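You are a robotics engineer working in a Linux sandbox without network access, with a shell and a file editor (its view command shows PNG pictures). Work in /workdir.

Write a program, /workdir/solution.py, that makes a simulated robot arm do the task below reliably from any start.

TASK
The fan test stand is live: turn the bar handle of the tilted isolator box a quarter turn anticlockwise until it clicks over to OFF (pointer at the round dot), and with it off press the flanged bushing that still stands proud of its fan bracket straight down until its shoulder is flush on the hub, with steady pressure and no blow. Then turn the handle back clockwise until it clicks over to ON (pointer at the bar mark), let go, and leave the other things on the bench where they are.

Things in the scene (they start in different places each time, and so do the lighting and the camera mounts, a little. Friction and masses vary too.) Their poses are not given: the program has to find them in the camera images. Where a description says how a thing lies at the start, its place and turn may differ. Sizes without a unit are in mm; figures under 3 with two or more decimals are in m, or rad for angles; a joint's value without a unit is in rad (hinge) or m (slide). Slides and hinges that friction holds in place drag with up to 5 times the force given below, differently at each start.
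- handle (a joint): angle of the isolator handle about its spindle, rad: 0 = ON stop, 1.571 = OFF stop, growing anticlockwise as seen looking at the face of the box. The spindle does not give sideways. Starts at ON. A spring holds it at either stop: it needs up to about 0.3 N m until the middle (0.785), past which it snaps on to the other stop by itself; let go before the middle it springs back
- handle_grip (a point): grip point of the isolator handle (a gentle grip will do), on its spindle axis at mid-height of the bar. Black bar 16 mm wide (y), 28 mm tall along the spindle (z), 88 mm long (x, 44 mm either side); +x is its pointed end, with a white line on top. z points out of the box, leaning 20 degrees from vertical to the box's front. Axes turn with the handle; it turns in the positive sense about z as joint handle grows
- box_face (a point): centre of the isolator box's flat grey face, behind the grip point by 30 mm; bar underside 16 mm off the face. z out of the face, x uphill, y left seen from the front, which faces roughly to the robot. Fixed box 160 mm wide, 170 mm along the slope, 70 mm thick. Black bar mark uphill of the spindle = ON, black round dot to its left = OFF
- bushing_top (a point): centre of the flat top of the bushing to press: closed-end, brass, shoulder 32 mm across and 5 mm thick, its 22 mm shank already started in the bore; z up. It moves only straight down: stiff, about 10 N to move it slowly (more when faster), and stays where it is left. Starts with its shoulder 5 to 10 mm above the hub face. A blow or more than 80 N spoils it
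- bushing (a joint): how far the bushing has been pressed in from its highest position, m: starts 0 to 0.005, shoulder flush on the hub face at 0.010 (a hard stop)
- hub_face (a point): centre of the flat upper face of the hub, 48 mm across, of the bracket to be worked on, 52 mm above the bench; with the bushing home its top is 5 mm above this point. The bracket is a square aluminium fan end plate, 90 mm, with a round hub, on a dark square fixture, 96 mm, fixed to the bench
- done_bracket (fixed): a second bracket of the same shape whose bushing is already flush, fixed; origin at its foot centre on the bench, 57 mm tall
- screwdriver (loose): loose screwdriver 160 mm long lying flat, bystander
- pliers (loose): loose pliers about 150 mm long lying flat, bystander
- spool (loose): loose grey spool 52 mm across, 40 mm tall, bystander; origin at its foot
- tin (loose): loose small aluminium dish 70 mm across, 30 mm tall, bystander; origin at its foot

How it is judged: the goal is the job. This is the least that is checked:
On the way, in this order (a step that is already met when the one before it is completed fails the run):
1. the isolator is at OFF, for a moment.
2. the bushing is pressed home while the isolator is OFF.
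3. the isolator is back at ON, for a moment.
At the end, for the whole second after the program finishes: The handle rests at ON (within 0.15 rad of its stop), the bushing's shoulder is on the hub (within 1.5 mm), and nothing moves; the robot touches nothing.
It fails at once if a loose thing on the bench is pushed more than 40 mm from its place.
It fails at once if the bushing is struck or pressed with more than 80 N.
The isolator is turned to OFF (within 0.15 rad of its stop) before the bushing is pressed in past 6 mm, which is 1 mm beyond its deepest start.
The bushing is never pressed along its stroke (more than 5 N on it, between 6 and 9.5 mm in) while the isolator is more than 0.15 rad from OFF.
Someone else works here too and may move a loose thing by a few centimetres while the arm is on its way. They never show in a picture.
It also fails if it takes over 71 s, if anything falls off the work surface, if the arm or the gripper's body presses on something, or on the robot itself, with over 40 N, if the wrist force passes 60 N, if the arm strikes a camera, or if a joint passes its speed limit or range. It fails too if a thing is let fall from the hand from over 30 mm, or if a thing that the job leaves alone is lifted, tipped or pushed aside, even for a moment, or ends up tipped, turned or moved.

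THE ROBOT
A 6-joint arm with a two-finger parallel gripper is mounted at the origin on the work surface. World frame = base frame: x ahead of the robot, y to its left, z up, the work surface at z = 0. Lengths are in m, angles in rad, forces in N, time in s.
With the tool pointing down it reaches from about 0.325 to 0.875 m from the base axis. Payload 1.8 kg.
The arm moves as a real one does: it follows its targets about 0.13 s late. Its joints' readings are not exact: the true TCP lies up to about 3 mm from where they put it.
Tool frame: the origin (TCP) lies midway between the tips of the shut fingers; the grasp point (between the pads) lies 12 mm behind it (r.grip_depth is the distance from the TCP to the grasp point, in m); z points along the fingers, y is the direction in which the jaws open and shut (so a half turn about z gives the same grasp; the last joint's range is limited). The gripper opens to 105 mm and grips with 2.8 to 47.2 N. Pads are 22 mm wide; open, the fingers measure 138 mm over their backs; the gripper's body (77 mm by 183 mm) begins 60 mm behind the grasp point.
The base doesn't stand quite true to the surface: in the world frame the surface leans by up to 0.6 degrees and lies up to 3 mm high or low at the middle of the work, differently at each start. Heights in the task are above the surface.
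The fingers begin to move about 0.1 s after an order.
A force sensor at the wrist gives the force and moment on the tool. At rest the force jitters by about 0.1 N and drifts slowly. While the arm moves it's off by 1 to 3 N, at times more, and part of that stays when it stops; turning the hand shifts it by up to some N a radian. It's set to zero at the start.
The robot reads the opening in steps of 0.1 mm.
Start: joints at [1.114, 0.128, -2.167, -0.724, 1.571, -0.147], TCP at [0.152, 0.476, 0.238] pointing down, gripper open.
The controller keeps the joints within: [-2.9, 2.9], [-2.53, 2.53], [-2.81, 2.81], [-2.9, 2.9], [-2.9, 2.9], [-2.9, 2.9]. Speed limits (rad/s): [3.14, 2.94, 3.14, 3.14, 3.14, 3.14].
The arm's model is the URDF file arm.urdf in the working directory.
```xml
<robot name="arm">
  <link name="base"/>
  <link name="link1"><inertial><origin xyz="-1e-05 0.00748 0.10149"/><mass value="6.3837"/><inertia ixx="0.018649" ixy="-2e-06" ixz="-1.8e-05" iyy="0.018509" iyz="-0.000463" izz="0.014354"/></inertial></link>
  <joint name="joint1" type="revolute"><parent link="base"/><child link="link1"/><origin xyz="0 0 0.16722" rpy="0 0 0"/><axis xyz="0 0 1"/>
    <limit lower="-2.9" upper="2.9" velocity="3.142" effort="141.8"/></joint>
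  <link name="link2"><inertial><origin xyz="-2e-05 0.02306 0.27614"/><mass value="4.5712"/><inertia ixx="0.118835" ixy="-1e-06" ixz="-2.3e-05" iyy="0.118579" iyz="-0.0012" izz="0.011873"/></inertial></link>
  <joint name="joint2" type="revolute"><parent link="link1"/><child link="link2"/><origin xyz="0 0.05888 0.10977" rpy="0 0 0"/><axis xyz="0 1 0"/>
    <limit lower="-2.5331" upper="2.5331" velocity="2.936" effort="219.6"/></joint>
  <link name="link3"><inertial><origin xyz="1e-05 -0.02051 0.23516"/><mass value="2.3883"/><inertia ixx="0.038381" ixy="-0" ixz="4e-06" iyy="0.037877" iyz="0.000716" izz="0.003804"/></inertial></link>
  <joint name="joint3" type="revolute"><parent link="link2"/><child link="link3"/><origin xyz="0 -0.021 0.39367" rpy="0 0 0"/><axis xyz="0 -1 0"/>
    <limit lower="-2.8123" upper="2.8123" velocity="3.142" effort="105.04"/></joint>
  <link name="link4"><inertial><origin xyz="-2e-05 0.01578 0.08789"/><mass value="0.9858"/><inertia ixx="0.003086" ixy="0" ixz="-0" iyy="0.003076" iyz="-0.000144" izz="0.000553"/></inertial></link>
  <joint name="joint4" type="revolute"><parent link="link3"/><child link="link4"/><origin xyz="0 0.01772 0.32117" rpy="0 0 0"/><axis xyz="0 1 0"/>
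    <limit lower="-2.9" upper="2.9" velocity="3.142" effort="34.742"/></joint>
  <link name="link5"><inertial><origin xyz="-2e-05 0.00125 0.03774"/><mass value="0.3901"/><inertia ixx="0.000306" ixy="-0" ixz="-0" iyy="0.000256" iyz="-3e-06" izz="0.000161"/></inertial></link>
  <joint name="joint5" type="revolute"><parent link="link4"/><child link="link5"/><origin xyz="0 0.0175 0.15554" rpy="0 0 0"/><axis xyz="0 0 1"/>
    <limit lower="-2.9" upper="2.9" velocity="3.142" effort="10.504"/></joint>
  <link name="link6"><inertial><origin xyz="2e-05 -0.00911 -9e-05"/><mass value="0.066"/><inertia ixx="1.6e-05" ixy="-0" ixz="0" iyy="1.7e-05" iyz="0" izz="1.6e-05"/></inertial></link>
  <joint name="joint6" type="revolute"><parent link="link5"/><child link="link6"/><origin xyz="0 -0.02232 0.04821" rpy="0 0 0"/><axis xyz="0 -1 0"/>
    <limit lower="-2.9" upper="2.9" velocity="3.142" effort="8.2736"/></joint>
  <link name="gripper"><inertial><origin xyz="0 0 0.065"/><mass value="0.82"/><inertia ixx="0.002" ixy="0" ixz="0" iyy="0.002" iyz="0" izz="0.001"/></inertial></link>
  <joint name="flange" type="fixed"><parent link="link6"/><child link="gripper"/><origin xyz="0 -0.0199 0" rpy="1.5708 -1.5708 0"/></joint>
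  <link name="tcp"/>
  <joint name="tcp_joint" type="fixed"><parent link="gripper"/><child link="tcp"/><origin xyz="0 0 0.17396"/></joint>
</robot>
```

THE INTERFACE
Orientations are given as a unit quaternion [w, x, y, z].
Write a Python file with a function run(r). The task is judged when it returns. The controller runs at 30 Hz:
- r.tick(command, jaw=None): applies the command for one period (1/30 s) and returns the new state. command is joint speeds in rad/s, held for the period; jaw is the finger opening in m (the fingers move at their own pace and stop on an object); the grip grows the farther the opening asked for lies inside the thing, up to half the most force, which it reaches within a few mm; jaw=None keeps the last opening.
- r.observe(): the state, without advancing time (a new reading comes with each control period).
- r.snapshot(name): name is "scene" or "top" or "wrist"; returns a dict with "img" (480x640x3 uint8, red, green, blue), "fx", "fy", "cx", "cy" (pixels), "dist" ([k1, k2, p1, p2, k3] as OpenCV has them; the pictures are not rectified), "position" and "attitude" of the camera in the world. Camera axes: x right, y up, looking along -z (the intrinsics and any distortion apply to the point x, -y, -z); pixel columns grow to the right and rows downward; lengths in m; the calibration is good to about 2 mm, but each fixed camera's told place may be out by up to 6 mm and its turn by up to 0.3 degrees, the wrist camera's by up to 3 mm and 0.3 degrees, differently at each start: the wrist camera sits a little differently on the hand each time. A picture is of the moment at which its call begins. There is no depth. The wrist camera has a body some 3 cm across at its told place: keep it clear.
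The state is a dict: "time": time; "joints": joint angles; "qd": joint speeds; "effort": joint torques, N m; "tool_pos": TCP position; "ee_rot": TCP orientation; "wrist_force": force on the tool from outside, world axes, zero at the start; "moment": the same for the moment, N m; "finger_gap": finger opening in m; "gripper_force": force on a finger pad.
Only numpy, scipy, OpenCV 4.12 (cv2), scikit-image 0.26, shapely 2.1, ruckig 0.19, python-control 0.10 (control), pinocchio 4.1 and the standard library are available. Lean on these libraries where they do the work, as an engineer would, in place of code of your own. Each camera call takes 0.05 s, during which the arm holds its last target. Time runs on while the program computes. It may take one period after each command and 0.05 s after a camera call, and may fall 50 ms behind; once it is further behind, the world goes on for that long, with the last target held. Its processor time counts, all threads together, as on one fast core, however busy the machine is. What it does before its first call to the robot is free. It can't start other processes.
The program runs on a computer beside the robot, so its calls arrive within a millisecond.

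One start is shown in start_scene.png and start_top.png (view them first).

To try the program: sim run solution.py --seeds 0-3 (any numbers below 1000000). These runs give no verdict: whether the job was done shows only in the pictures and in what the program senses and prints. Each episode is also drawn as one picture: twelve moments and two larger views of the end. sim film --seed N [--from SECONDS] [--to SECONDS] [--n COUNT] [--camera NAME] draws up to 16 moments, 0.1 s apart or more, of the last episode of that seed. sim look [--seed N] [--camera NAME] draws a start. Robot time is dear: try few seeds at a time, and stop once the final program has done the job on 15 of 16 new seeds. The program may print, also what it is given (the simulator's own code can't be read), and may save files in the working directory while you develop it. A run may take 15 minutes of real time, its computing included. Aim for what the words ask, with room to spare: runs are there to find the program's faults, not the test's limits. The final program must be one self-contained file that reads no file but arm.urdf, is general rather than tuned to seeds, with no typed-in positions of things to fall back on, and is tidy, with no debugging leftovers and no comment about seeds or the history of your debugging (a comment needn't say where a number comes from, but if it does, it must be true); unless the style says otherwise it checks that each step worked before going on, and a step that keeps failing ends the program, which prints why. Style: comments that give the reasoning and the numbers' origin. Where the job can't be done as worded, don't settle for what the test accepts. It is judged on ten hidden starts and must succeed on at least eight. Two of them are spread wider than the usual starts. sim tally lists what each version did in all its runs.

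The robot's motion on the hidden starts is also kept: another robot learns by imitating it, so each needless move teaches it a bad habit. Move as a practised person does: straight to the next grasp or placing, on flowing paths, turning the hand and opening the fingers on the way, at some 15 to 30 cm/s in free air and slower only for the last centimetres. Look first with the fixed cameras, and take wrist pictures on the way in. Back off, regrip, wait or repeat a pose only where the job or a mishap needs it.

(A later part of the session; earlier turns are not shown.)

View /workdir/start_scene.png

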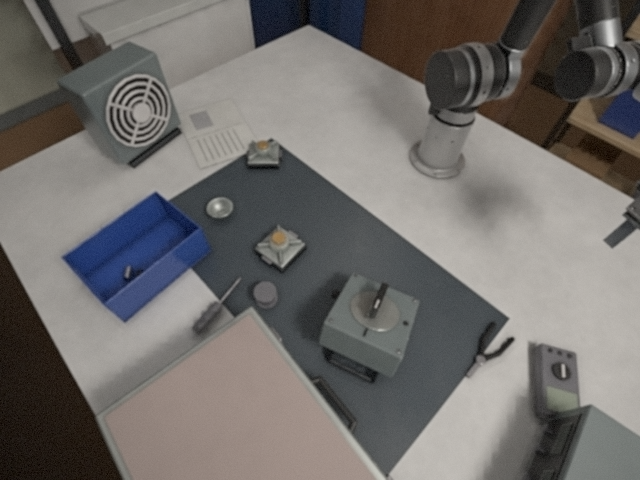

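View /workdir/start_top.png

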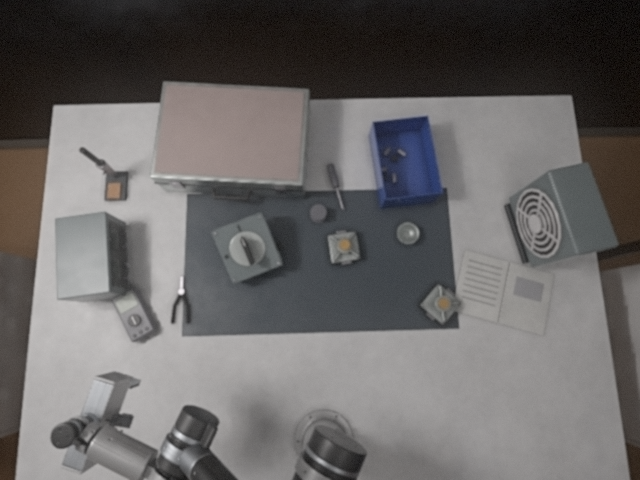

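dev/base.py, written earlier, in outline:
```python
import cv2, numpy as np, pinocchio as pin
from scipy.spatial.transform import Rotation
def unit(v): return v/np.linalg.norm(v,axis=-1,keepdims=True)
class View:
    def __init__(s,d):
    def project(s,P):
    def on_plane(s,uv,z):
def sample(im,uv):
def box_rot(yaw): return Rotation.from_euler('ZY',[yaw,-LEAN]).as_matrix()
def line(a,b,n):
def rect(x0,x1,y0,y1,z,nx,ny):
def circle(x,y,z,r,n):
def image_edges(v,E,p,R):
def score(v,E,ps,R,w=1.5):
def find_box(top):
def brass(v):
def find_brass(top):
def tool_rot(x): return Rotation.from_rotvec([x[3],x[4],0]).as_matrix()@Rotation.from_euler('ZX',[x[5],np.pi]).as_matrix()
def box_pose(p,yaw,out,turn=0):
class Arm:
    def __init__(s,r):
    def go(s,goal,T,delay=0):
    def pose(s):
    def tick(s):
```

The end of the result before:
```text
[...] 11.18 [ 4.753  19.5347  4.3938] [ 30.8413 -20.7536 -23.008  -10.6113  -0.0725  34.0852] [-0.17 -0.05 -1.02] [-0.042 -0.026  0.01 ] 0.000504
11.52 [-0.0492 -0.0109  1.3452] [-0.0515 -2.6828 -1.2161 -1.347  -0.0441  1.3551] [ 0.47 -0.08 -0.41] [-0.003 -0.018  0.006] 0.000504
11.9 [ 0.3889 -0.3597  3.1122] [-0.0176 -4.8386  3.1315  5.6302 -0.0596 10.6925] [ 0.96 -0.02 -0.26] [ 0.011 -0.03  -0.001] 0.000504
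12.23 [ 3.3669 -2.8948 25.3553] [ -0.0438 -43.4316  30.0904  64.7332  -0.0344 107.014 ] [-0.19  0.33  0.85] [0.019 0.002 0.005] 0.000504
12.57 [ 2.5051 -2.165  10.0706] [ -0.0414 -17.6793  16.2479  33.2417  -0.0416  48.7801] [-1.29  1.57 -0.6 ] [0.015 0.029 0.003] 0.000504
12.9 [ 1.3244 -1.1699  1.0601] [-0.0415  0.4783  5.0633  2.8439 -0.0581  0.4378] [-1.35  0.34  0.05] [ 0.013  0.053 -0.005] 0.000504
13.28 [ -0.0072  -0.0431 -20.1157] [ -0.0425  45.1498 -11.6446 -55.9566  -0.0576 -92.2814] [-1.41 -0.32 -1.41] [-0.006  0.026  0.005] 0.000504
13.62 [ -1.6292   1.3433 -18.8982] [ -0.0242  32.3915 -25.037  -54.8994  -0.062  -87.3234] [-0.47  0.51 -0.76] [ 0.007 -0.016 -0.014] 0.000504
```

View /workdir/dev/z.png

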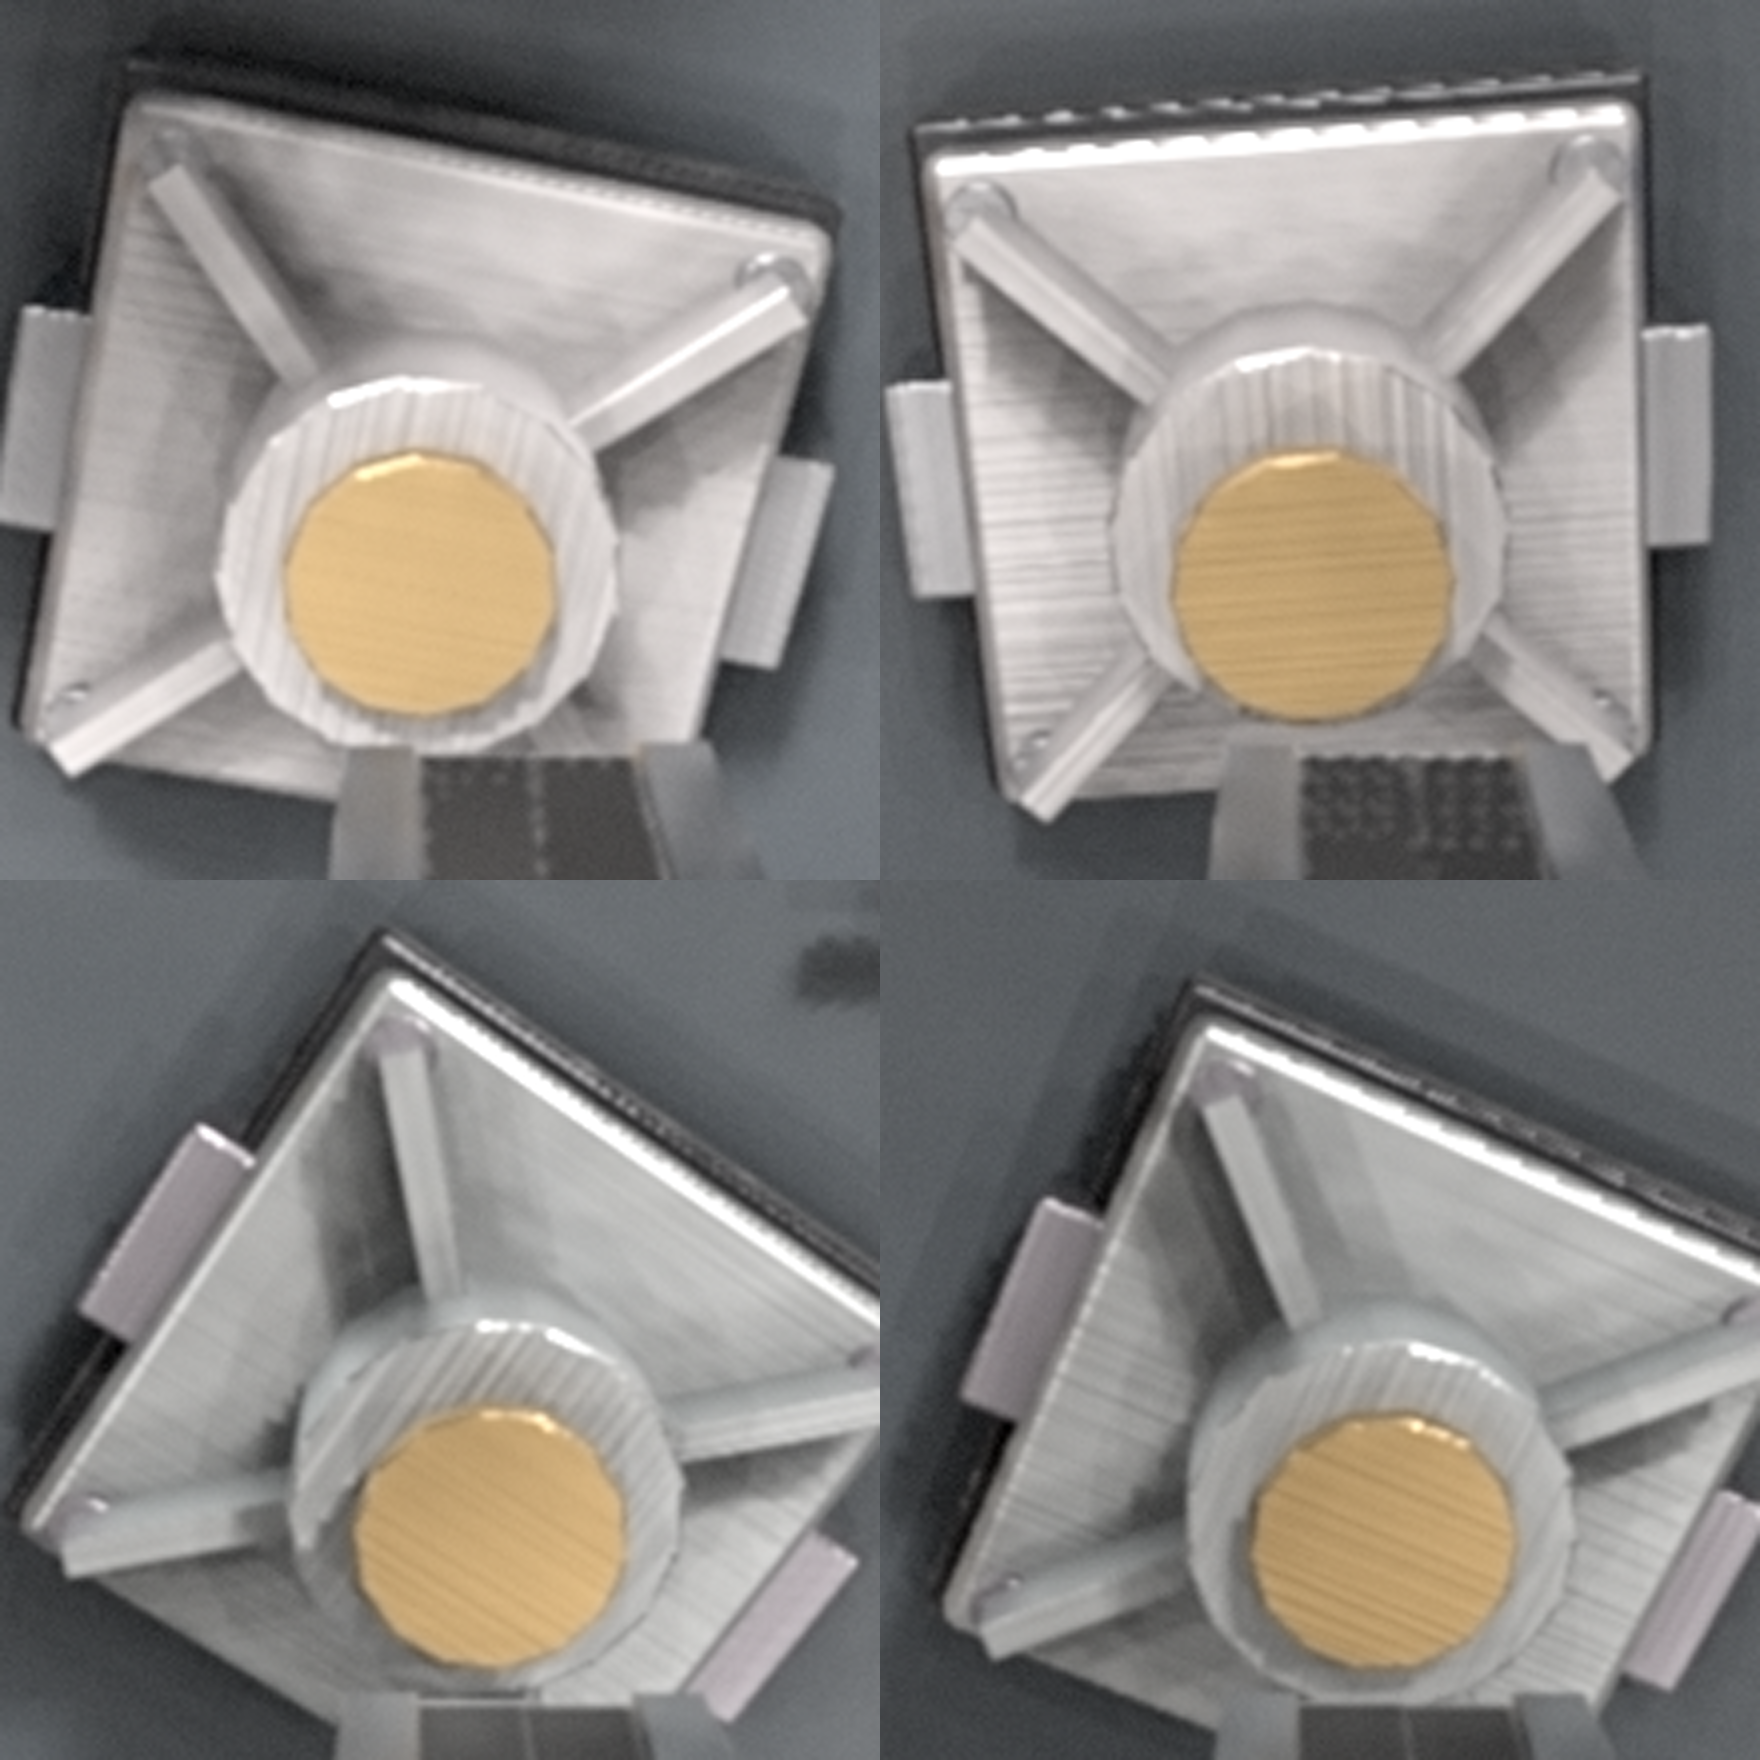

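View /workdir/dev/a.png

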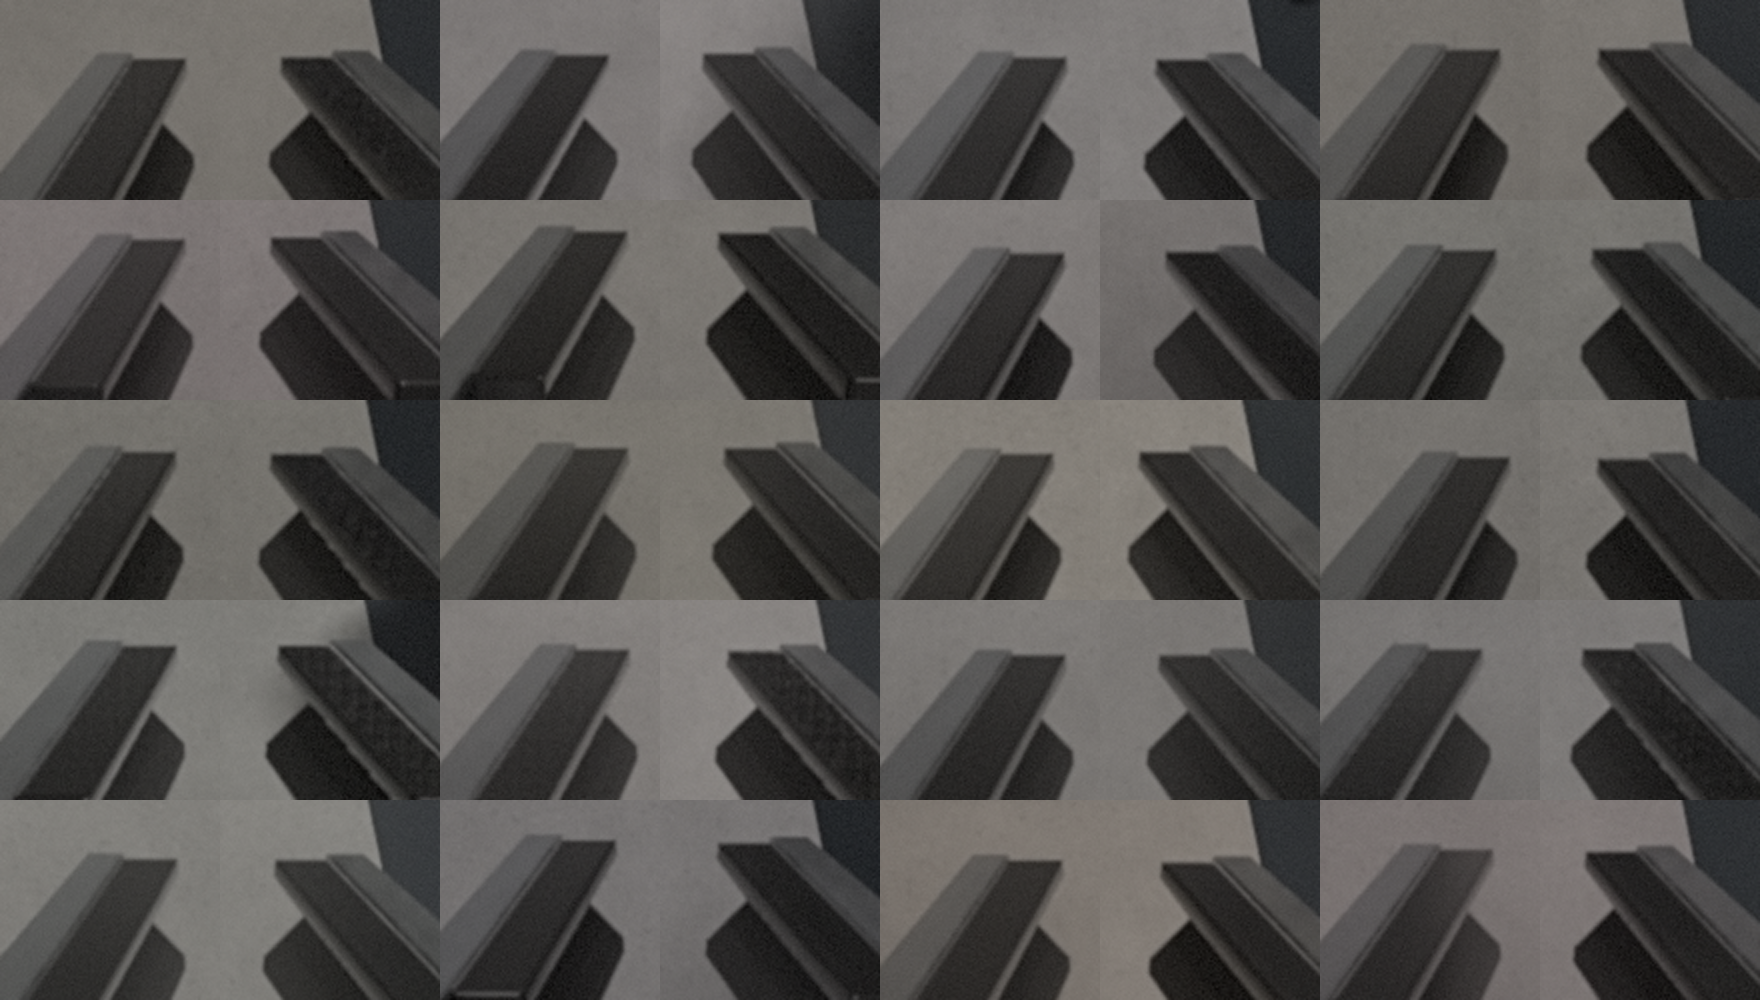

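```bash
cd /workdir/dev; cat > fit.py <<'E'
from base import *
import pickle,time
np.set_printoptions(precision=2,suppress=True,linewidth=200)
def prep(d,shift=None,R=None):
    v=View(d); f=cv2.GaussianBlur(v.rgb.astype('f4'),(0,0),.8); v.g=f.mean(-1); v.b=(f[...,0]+f[...,1])/2-f[...,2]
    if shift is not None: v.pos=v.pos+R@shift
    return v
def quat(s): return Rotation.from_quat(np.roll(s['ee_rot'],-1)).as_matrix()
def place(E,p,R): return np.c_[E[:,:3]@R.T+p,E[:,3:6]@R.T,E[:,6:]]
def tag(E,pol,ch=0,w=1): return np.c_[E,np.full(len(E),pol),np.full(len(E),ch),np.full(len(E),w)]
def fit(views,model,x0,sig,reach,x=None):
    x=np.array(x0 if x is None else x,float); sig=np.array(sig,float)
    for rc in reach:
        A=[];b=[];W=[];dbg=[]
        for k,v in enumerate(views):
            E=model(x,v,k); uv=v.project(E[:,:3]); t=unit(v.project(E[:,:3]+1e-3*E[:,3:6])-uv); n=np.c_[-t[:,1],t[:,0]]
            s=np.arange(-rc-1.5,rc+1.6,.5); g=uv[:,None]+s[:,None]*n[:,None]
            pr=np.where(E[:,7:8]>0,sample(v.b,g),sample(v.g,g)); d=pr[:,2:]-pr[:,:-2]; d=np.where(E[:,6:7]==0,np.abs(d),d*E[:,6:7]); s=s[1:-1]
            i=(d*np.exp(-.5*(s/rc)**2))[:,1:-1].argmax(1)+1; r=np.arange(len(E)); l,c,h=d[r,i-1],d[r,i],d[r,i+1]
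            off=s[i]+.5*np.clip(.5*(l-h)/np.minimum(l-2*c+h,-1e-3),-1,1)
            w=E[:,8]*np.clip((c-1.5)/4,0,1)*(uv>3).all(1)*(uv<[636,476]).all(1)
            J=np.array([((v.project(model(x+1e-5*e,v,k)[:,:3])-uv)*n).sum(1)/1e-5 for e in np.eye(len(x))]).T
            A.append(J);b.append(off);W.append(w);dbg.append((uv,uv+n*off[:,None],w))
        A,b,W=np.vstack(A),np.concatenate(b),np.concatenate(W); dx=0*x
        for _ in range(5):
            e=b-A@dx; w=W/(1+(e/max(.5,rc/4))**2)/.5**2; H=A.T@(A*w[:,None])+np.diag(sig**-2.)
            dx=np.linalg.solve(H,A.T@(w*b)+(x0-x)/sig**2)
        x=x+dx
    return x,np.mean((np.abs(e)<1)&(W>0)),np.sqrt(np.diag(np.linalg.inv(H))),dbg
def draw(v,dbg,f=4,half=None):
    uv,m,w=dbg; c=((uv.min(0)+uv.max(0))/2).astype(int); half=half or int(np.ptp(uv,axis=0).max()/2+10)
    im=cv2.warpAffine(v.rgb[:,:,::-1],np.array([[f,0,(half-c[0])*f],[0,f,(half-c[1])*f]],float),(int(2*half*f),)*2,flags=cv2.INTER_CUBIC)
    for a,b,ww in zip(uv,m,w):
        if ww>0: cv2.circle(im,tuple(np.rint((b-c+half)*f).astype(int)),1,(0,255,0),-1)
        cv2.circle(im,tuple(np.rint((a-c+half)*f).astype(int)),1,(0,0,255),-1)
    return im
def grid(ims,n,fn):
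    ims=ims+[ims[0]*0]*(-len(ims)%n); cv2.imwrite(fn,np.vstack([np.hstack(ims[j:j+n]) for j in range(0,len(ims),n)]))
def pads(d,st):
    v=prep(d);R=quat(st);g=st['finger_gap']/2
    E=np.vstack([tag(line((.011,g+.001,0),(.011,g+.007,0),8),1),tag(line((.011,-g-.007,0),(.011,-g-.001,0),8),1),
                 tag(line((.009,g,-.016),(.009,g,-.002),10),1),tag(line((.009,-g,-.002),(.009,-g,-.016),10),1)])
    x,q,sd,dbg=fit([v],lambda x,v,k:place(E,st['tool_pos']+R@x,R),np.zeros(3),[.003]*3,[16,8,3,2])
    return x,q,sd,dbg,v
if __name__=='__main__':
    X=[];ims=[]
    for i in range(20):
        d=pickle.load(open(f'data/s{i}.pkl','rb'));x,q,sd,dbg,v=pads(d['wrist'],d['state']);print(x*1e3,q,sd*1e3);X.append(x);ims.append(draw(v,dbg[0],2,220)[340:540])
    print(np.mean(X,0)*1e3,np.std(X,0)*1e3);grid(ims[:10],2,'a.png')
E
python fit.py
```

View /workdir/dev/a.png

```text
[-1.72 -0.6  -4.31] 0.2777777777777778 [1.1  0.66 2.31]
[-2.72  9.49 -5.87] 0.3055555555555556 [1.22 1.19 2.48]
[0.49 0.33 0.  ] 0.4722222222222222 [0.12 0.09 3.  ]
[ 2.65  0.22 -0.07] 0.5555555555555556 [0.11 0.09 2.99]
[-1.27  0.18 -0.91] 0.4444444444444444 [0.06 0.05 2.86]
[  0.08   0.63 -11.2 ] 0.6111111111111112 [0.06 0.04 0.35]
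[-3.96 -2.86 -2.43] 0.3611111111111111 [1.13 0.68 2.32]
[  6.89   2.19 -22.05] 0.5277777777777778 [0.07 0.07 0.4 ]
[  4.71   3.25 -18.9 ] 0.4444444444444444 [0.07 0.06 0.36]
[  7.12  -3.07 -24.88] 0.5833333333333334 [0.07 0.05 0.42]
[  5.35   1.14 -23.22] 0.5833333333333334 [0.07 0.06 0.4 ]
[ 4.92 -3.37 -0.19] 0.5555555555555556 [0.08 0.06 2.99]
[-1.45  6.51 -6.14] 0.027777777777777776 [1.14 1.14 2.36]
[ 9.31 -1.27 -0.22] 0.3611111111111111 [0.15 0.11 2.99]
[-2.59  4.2  -3.07] 0.2777777777777778 [1.21 1.11 2.52]
[  5.9    1.79 -20.06] 0.4444444444444444 [0.07 0.06 0.42]
[-3.87  3.87 -3.58] 0.3611111111111111 [1.23 1.1  2.51]
[ 3.43  3.42 -0.  ] 0.05555555555555555 [2.06 2.   3.  ]
[-3.85  4.67 -3.94] 0.3333333333333333 [1.23 1.11 2.51]
[-2.08  9.4  -5.49] 0.3333333333333333 [1.21 1.19 2.48]
[ 1.37  2.01 -7.83] [4.16 3.59 8.57]
```

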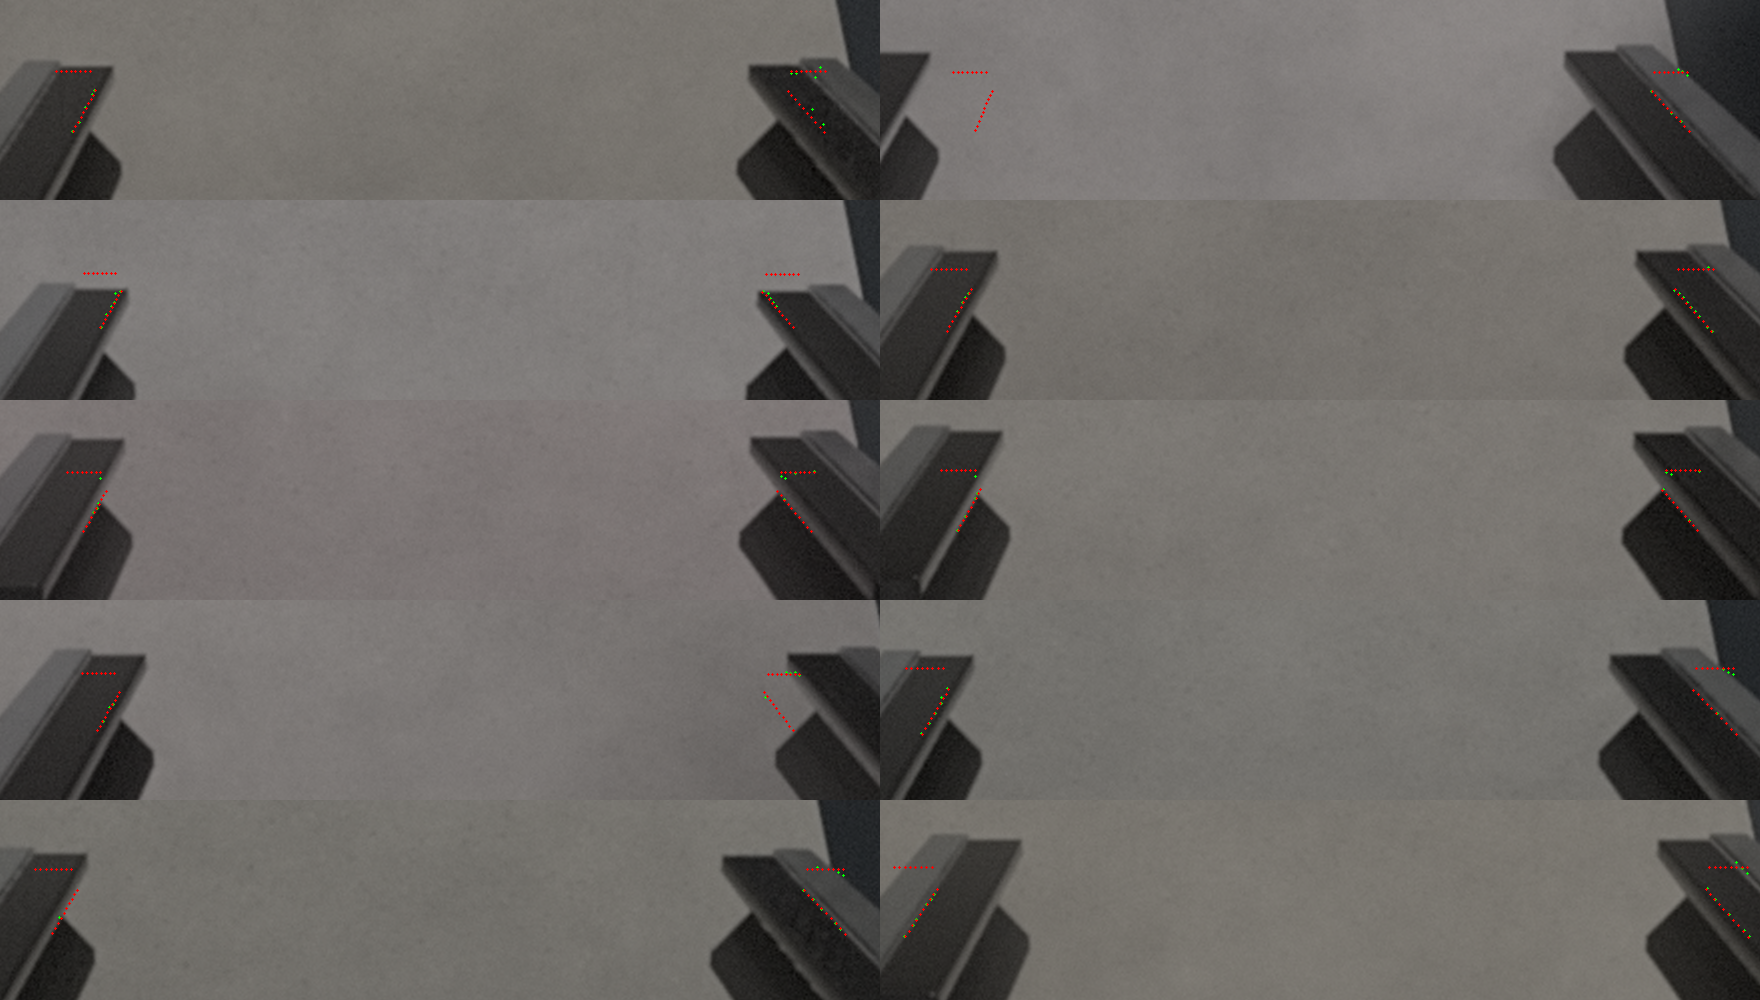

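```bash
cd /workdir/dev; sed -i 's/,8),1)/,8),-1)/g; s/,10),1)/,10),-1)/g' fit.py; python fit.py
cat > t4.py <<'E'
from fit import *
ims=[]
for fn in('col_205','col_179'):
    D=pickle.load(open(f'data/{fn}.pkl','rb')); sh=-pads(*D['w'][0][1:])[0]
    def model(x,v,k):
        R=Rotation.from_euler('ZYX',[x[3],-LEAN+x[4],x[5]]).as_matrix()
        a,b,rd,zd,xm0,xm1,wm,yd,rdot,l0,l1,wl,zl,zm=x[6:]
        E=np.vstack([tag(rect(-.085,.085,-.08,.08,-.001,16,16),0),tag(circle(0,0,zd,rd,40),0),tag(circle(0,yd,zm,rdot,12),1),tag(rect(xm0,xm1,-wm,wm,zm,5,1),1),tag(rect(l0,l1,-wl,wl,zl,5,1),-1),
            tag(line((-.04,-.008,.043),(.03,-.008,.043),8),1),tag(line((.03,.008,.043),(-.04,.008,.043),8),1)])
        return place(E,x[:3],R)
    x0=np.r_[D['p'],D['yaw'],0,0,.085,.08,.05,.002,.054,.076,.003,.065,.006,.014,.036,.002,.044,.001]
    V=[prep(w[1],sh,quat(w[2])) for w in D['w'][1:6]]
    x,q,sd,dbg=fit(V,model,x0,[.01]*3+[.05,1e-2,1e-2]+[.003]*14,[16,12,8,4,3,2,2]);print(x*1e3,q)
    ims+=[cv2.resize(draw(V[k],dbg[k],3),(800,800)) for k in (2,4)]
    for v in V: print(fit([v],model,x,[.01]*3+[.05,1e-6,1e-6]+[1e-6]*14,[8,4,2])[0][:4]*1e3-x[:4]*1e3)
grid(ims,2,'b.png')
E
python t4.py
```

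View /workdir/dev/b.png

```text
[-2.07  0.4  -1.45] 0.9722222222222222 [0.07 0.05 0.2 ]
[-1.51 -2.47 -1.2 ] 0.9722222222222222 [0.07 0.05 0.19]
[-2.76 -0.03 -0.21] 0.9722222222222222 [0.07 0.05 0.21]
[-0.79 -0.05 -0.91] 0.9166666666666666 [0.07 0.05 0.19]
[ 0.01 -0.41  1.72] 0.9722222222222222 [0.07 0.05 0.21]
[ 1.43 -0.05  1.04] 0.9722222222222222 [0.07 0.05 0.22]
[ 0.16  1.8  -4.12] 0.9722222222222222 [0.07 0.05 0.19]
[-0.61 -1.14 -1.33] 0.9722222222222222 [0.07 0.05 0.18]
[-1.83 -1.03 -0.02] 0.9722222222222222 [0.07 0.05 0.21]
[-0.41  0.65 -1.18] 0.9166666666666666 [0.07 0.05 0.19]
[-2.76 -1.76  2.02] 0.9722222222222222 [0.07 0.05 0.2 ]
[-2.85  0.44  0.08] 0.9722222222222222 [0.07 0.05 0.2 ]
[ 1.01 -0.58 -3.39] 0.8611111111111112 [0.08 0.06 0.21]
[-0.55  0.96 -1.79] 0.9722222222222222 [0.07 0.05 0.2 ]
[-1.78  0.1  -0.97] 0.9722222222222222 [0.07 0.05 0.18]
[-0.03 -3.29 -2.47] 1.0 [0.06 0.05 0.17]
[-2.01 -1.02 -2.21] 0.9722222222222222 [0.07 0.05 0.18]
[ 0.51 -0.59 -1.02] 0.75 [0.07 0.05 0.23]
[-2.16 -0.18 -2.6 ] 0.9722222222222222 [0.07 0.05 0.18]
[-1.28 -2.04 -0.3 ] 1.0 [0.07 0.05 0.2 ]
[-1.01 -0.51 -1.02] [1.25 1.19 1.53]
[ 515.2   205.45   92.06 -431.23   10.34    3.73   85.     80.     52.41    1.87   55.94   76.19    2.91   65.94    6.06   15.16   37.79    1.82   45.62    1.81] 0.6666666666666666
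[ 0.56  0.16 -0.67 -1.16]
[ 0.14 -0.04  0.63  2.08]
[-0.25 -0.15  0.57  3.71]
[-0.08 -0.43  1.04  1.84]
[-0.32  0.54  0.64 -0.3 ]
[517.18 180.16  90.18  83.37  18.14  13.9   85.    80.    52.08   2.87  51.87  75.52   2.9   65.67   6.09  14.09  36.6    1.79  45.67   3.22] 0.6410256410256411
[-0.06  0.29  0.1  -3.16]
[-0.11  0.04  0.57 -0.08]
[-0.18 -0.1   0.85 -1.9 ]
[ 0.15 -0.5   0.92 -1.77]
[-0.51  1.82  1.19 -1.72]
```

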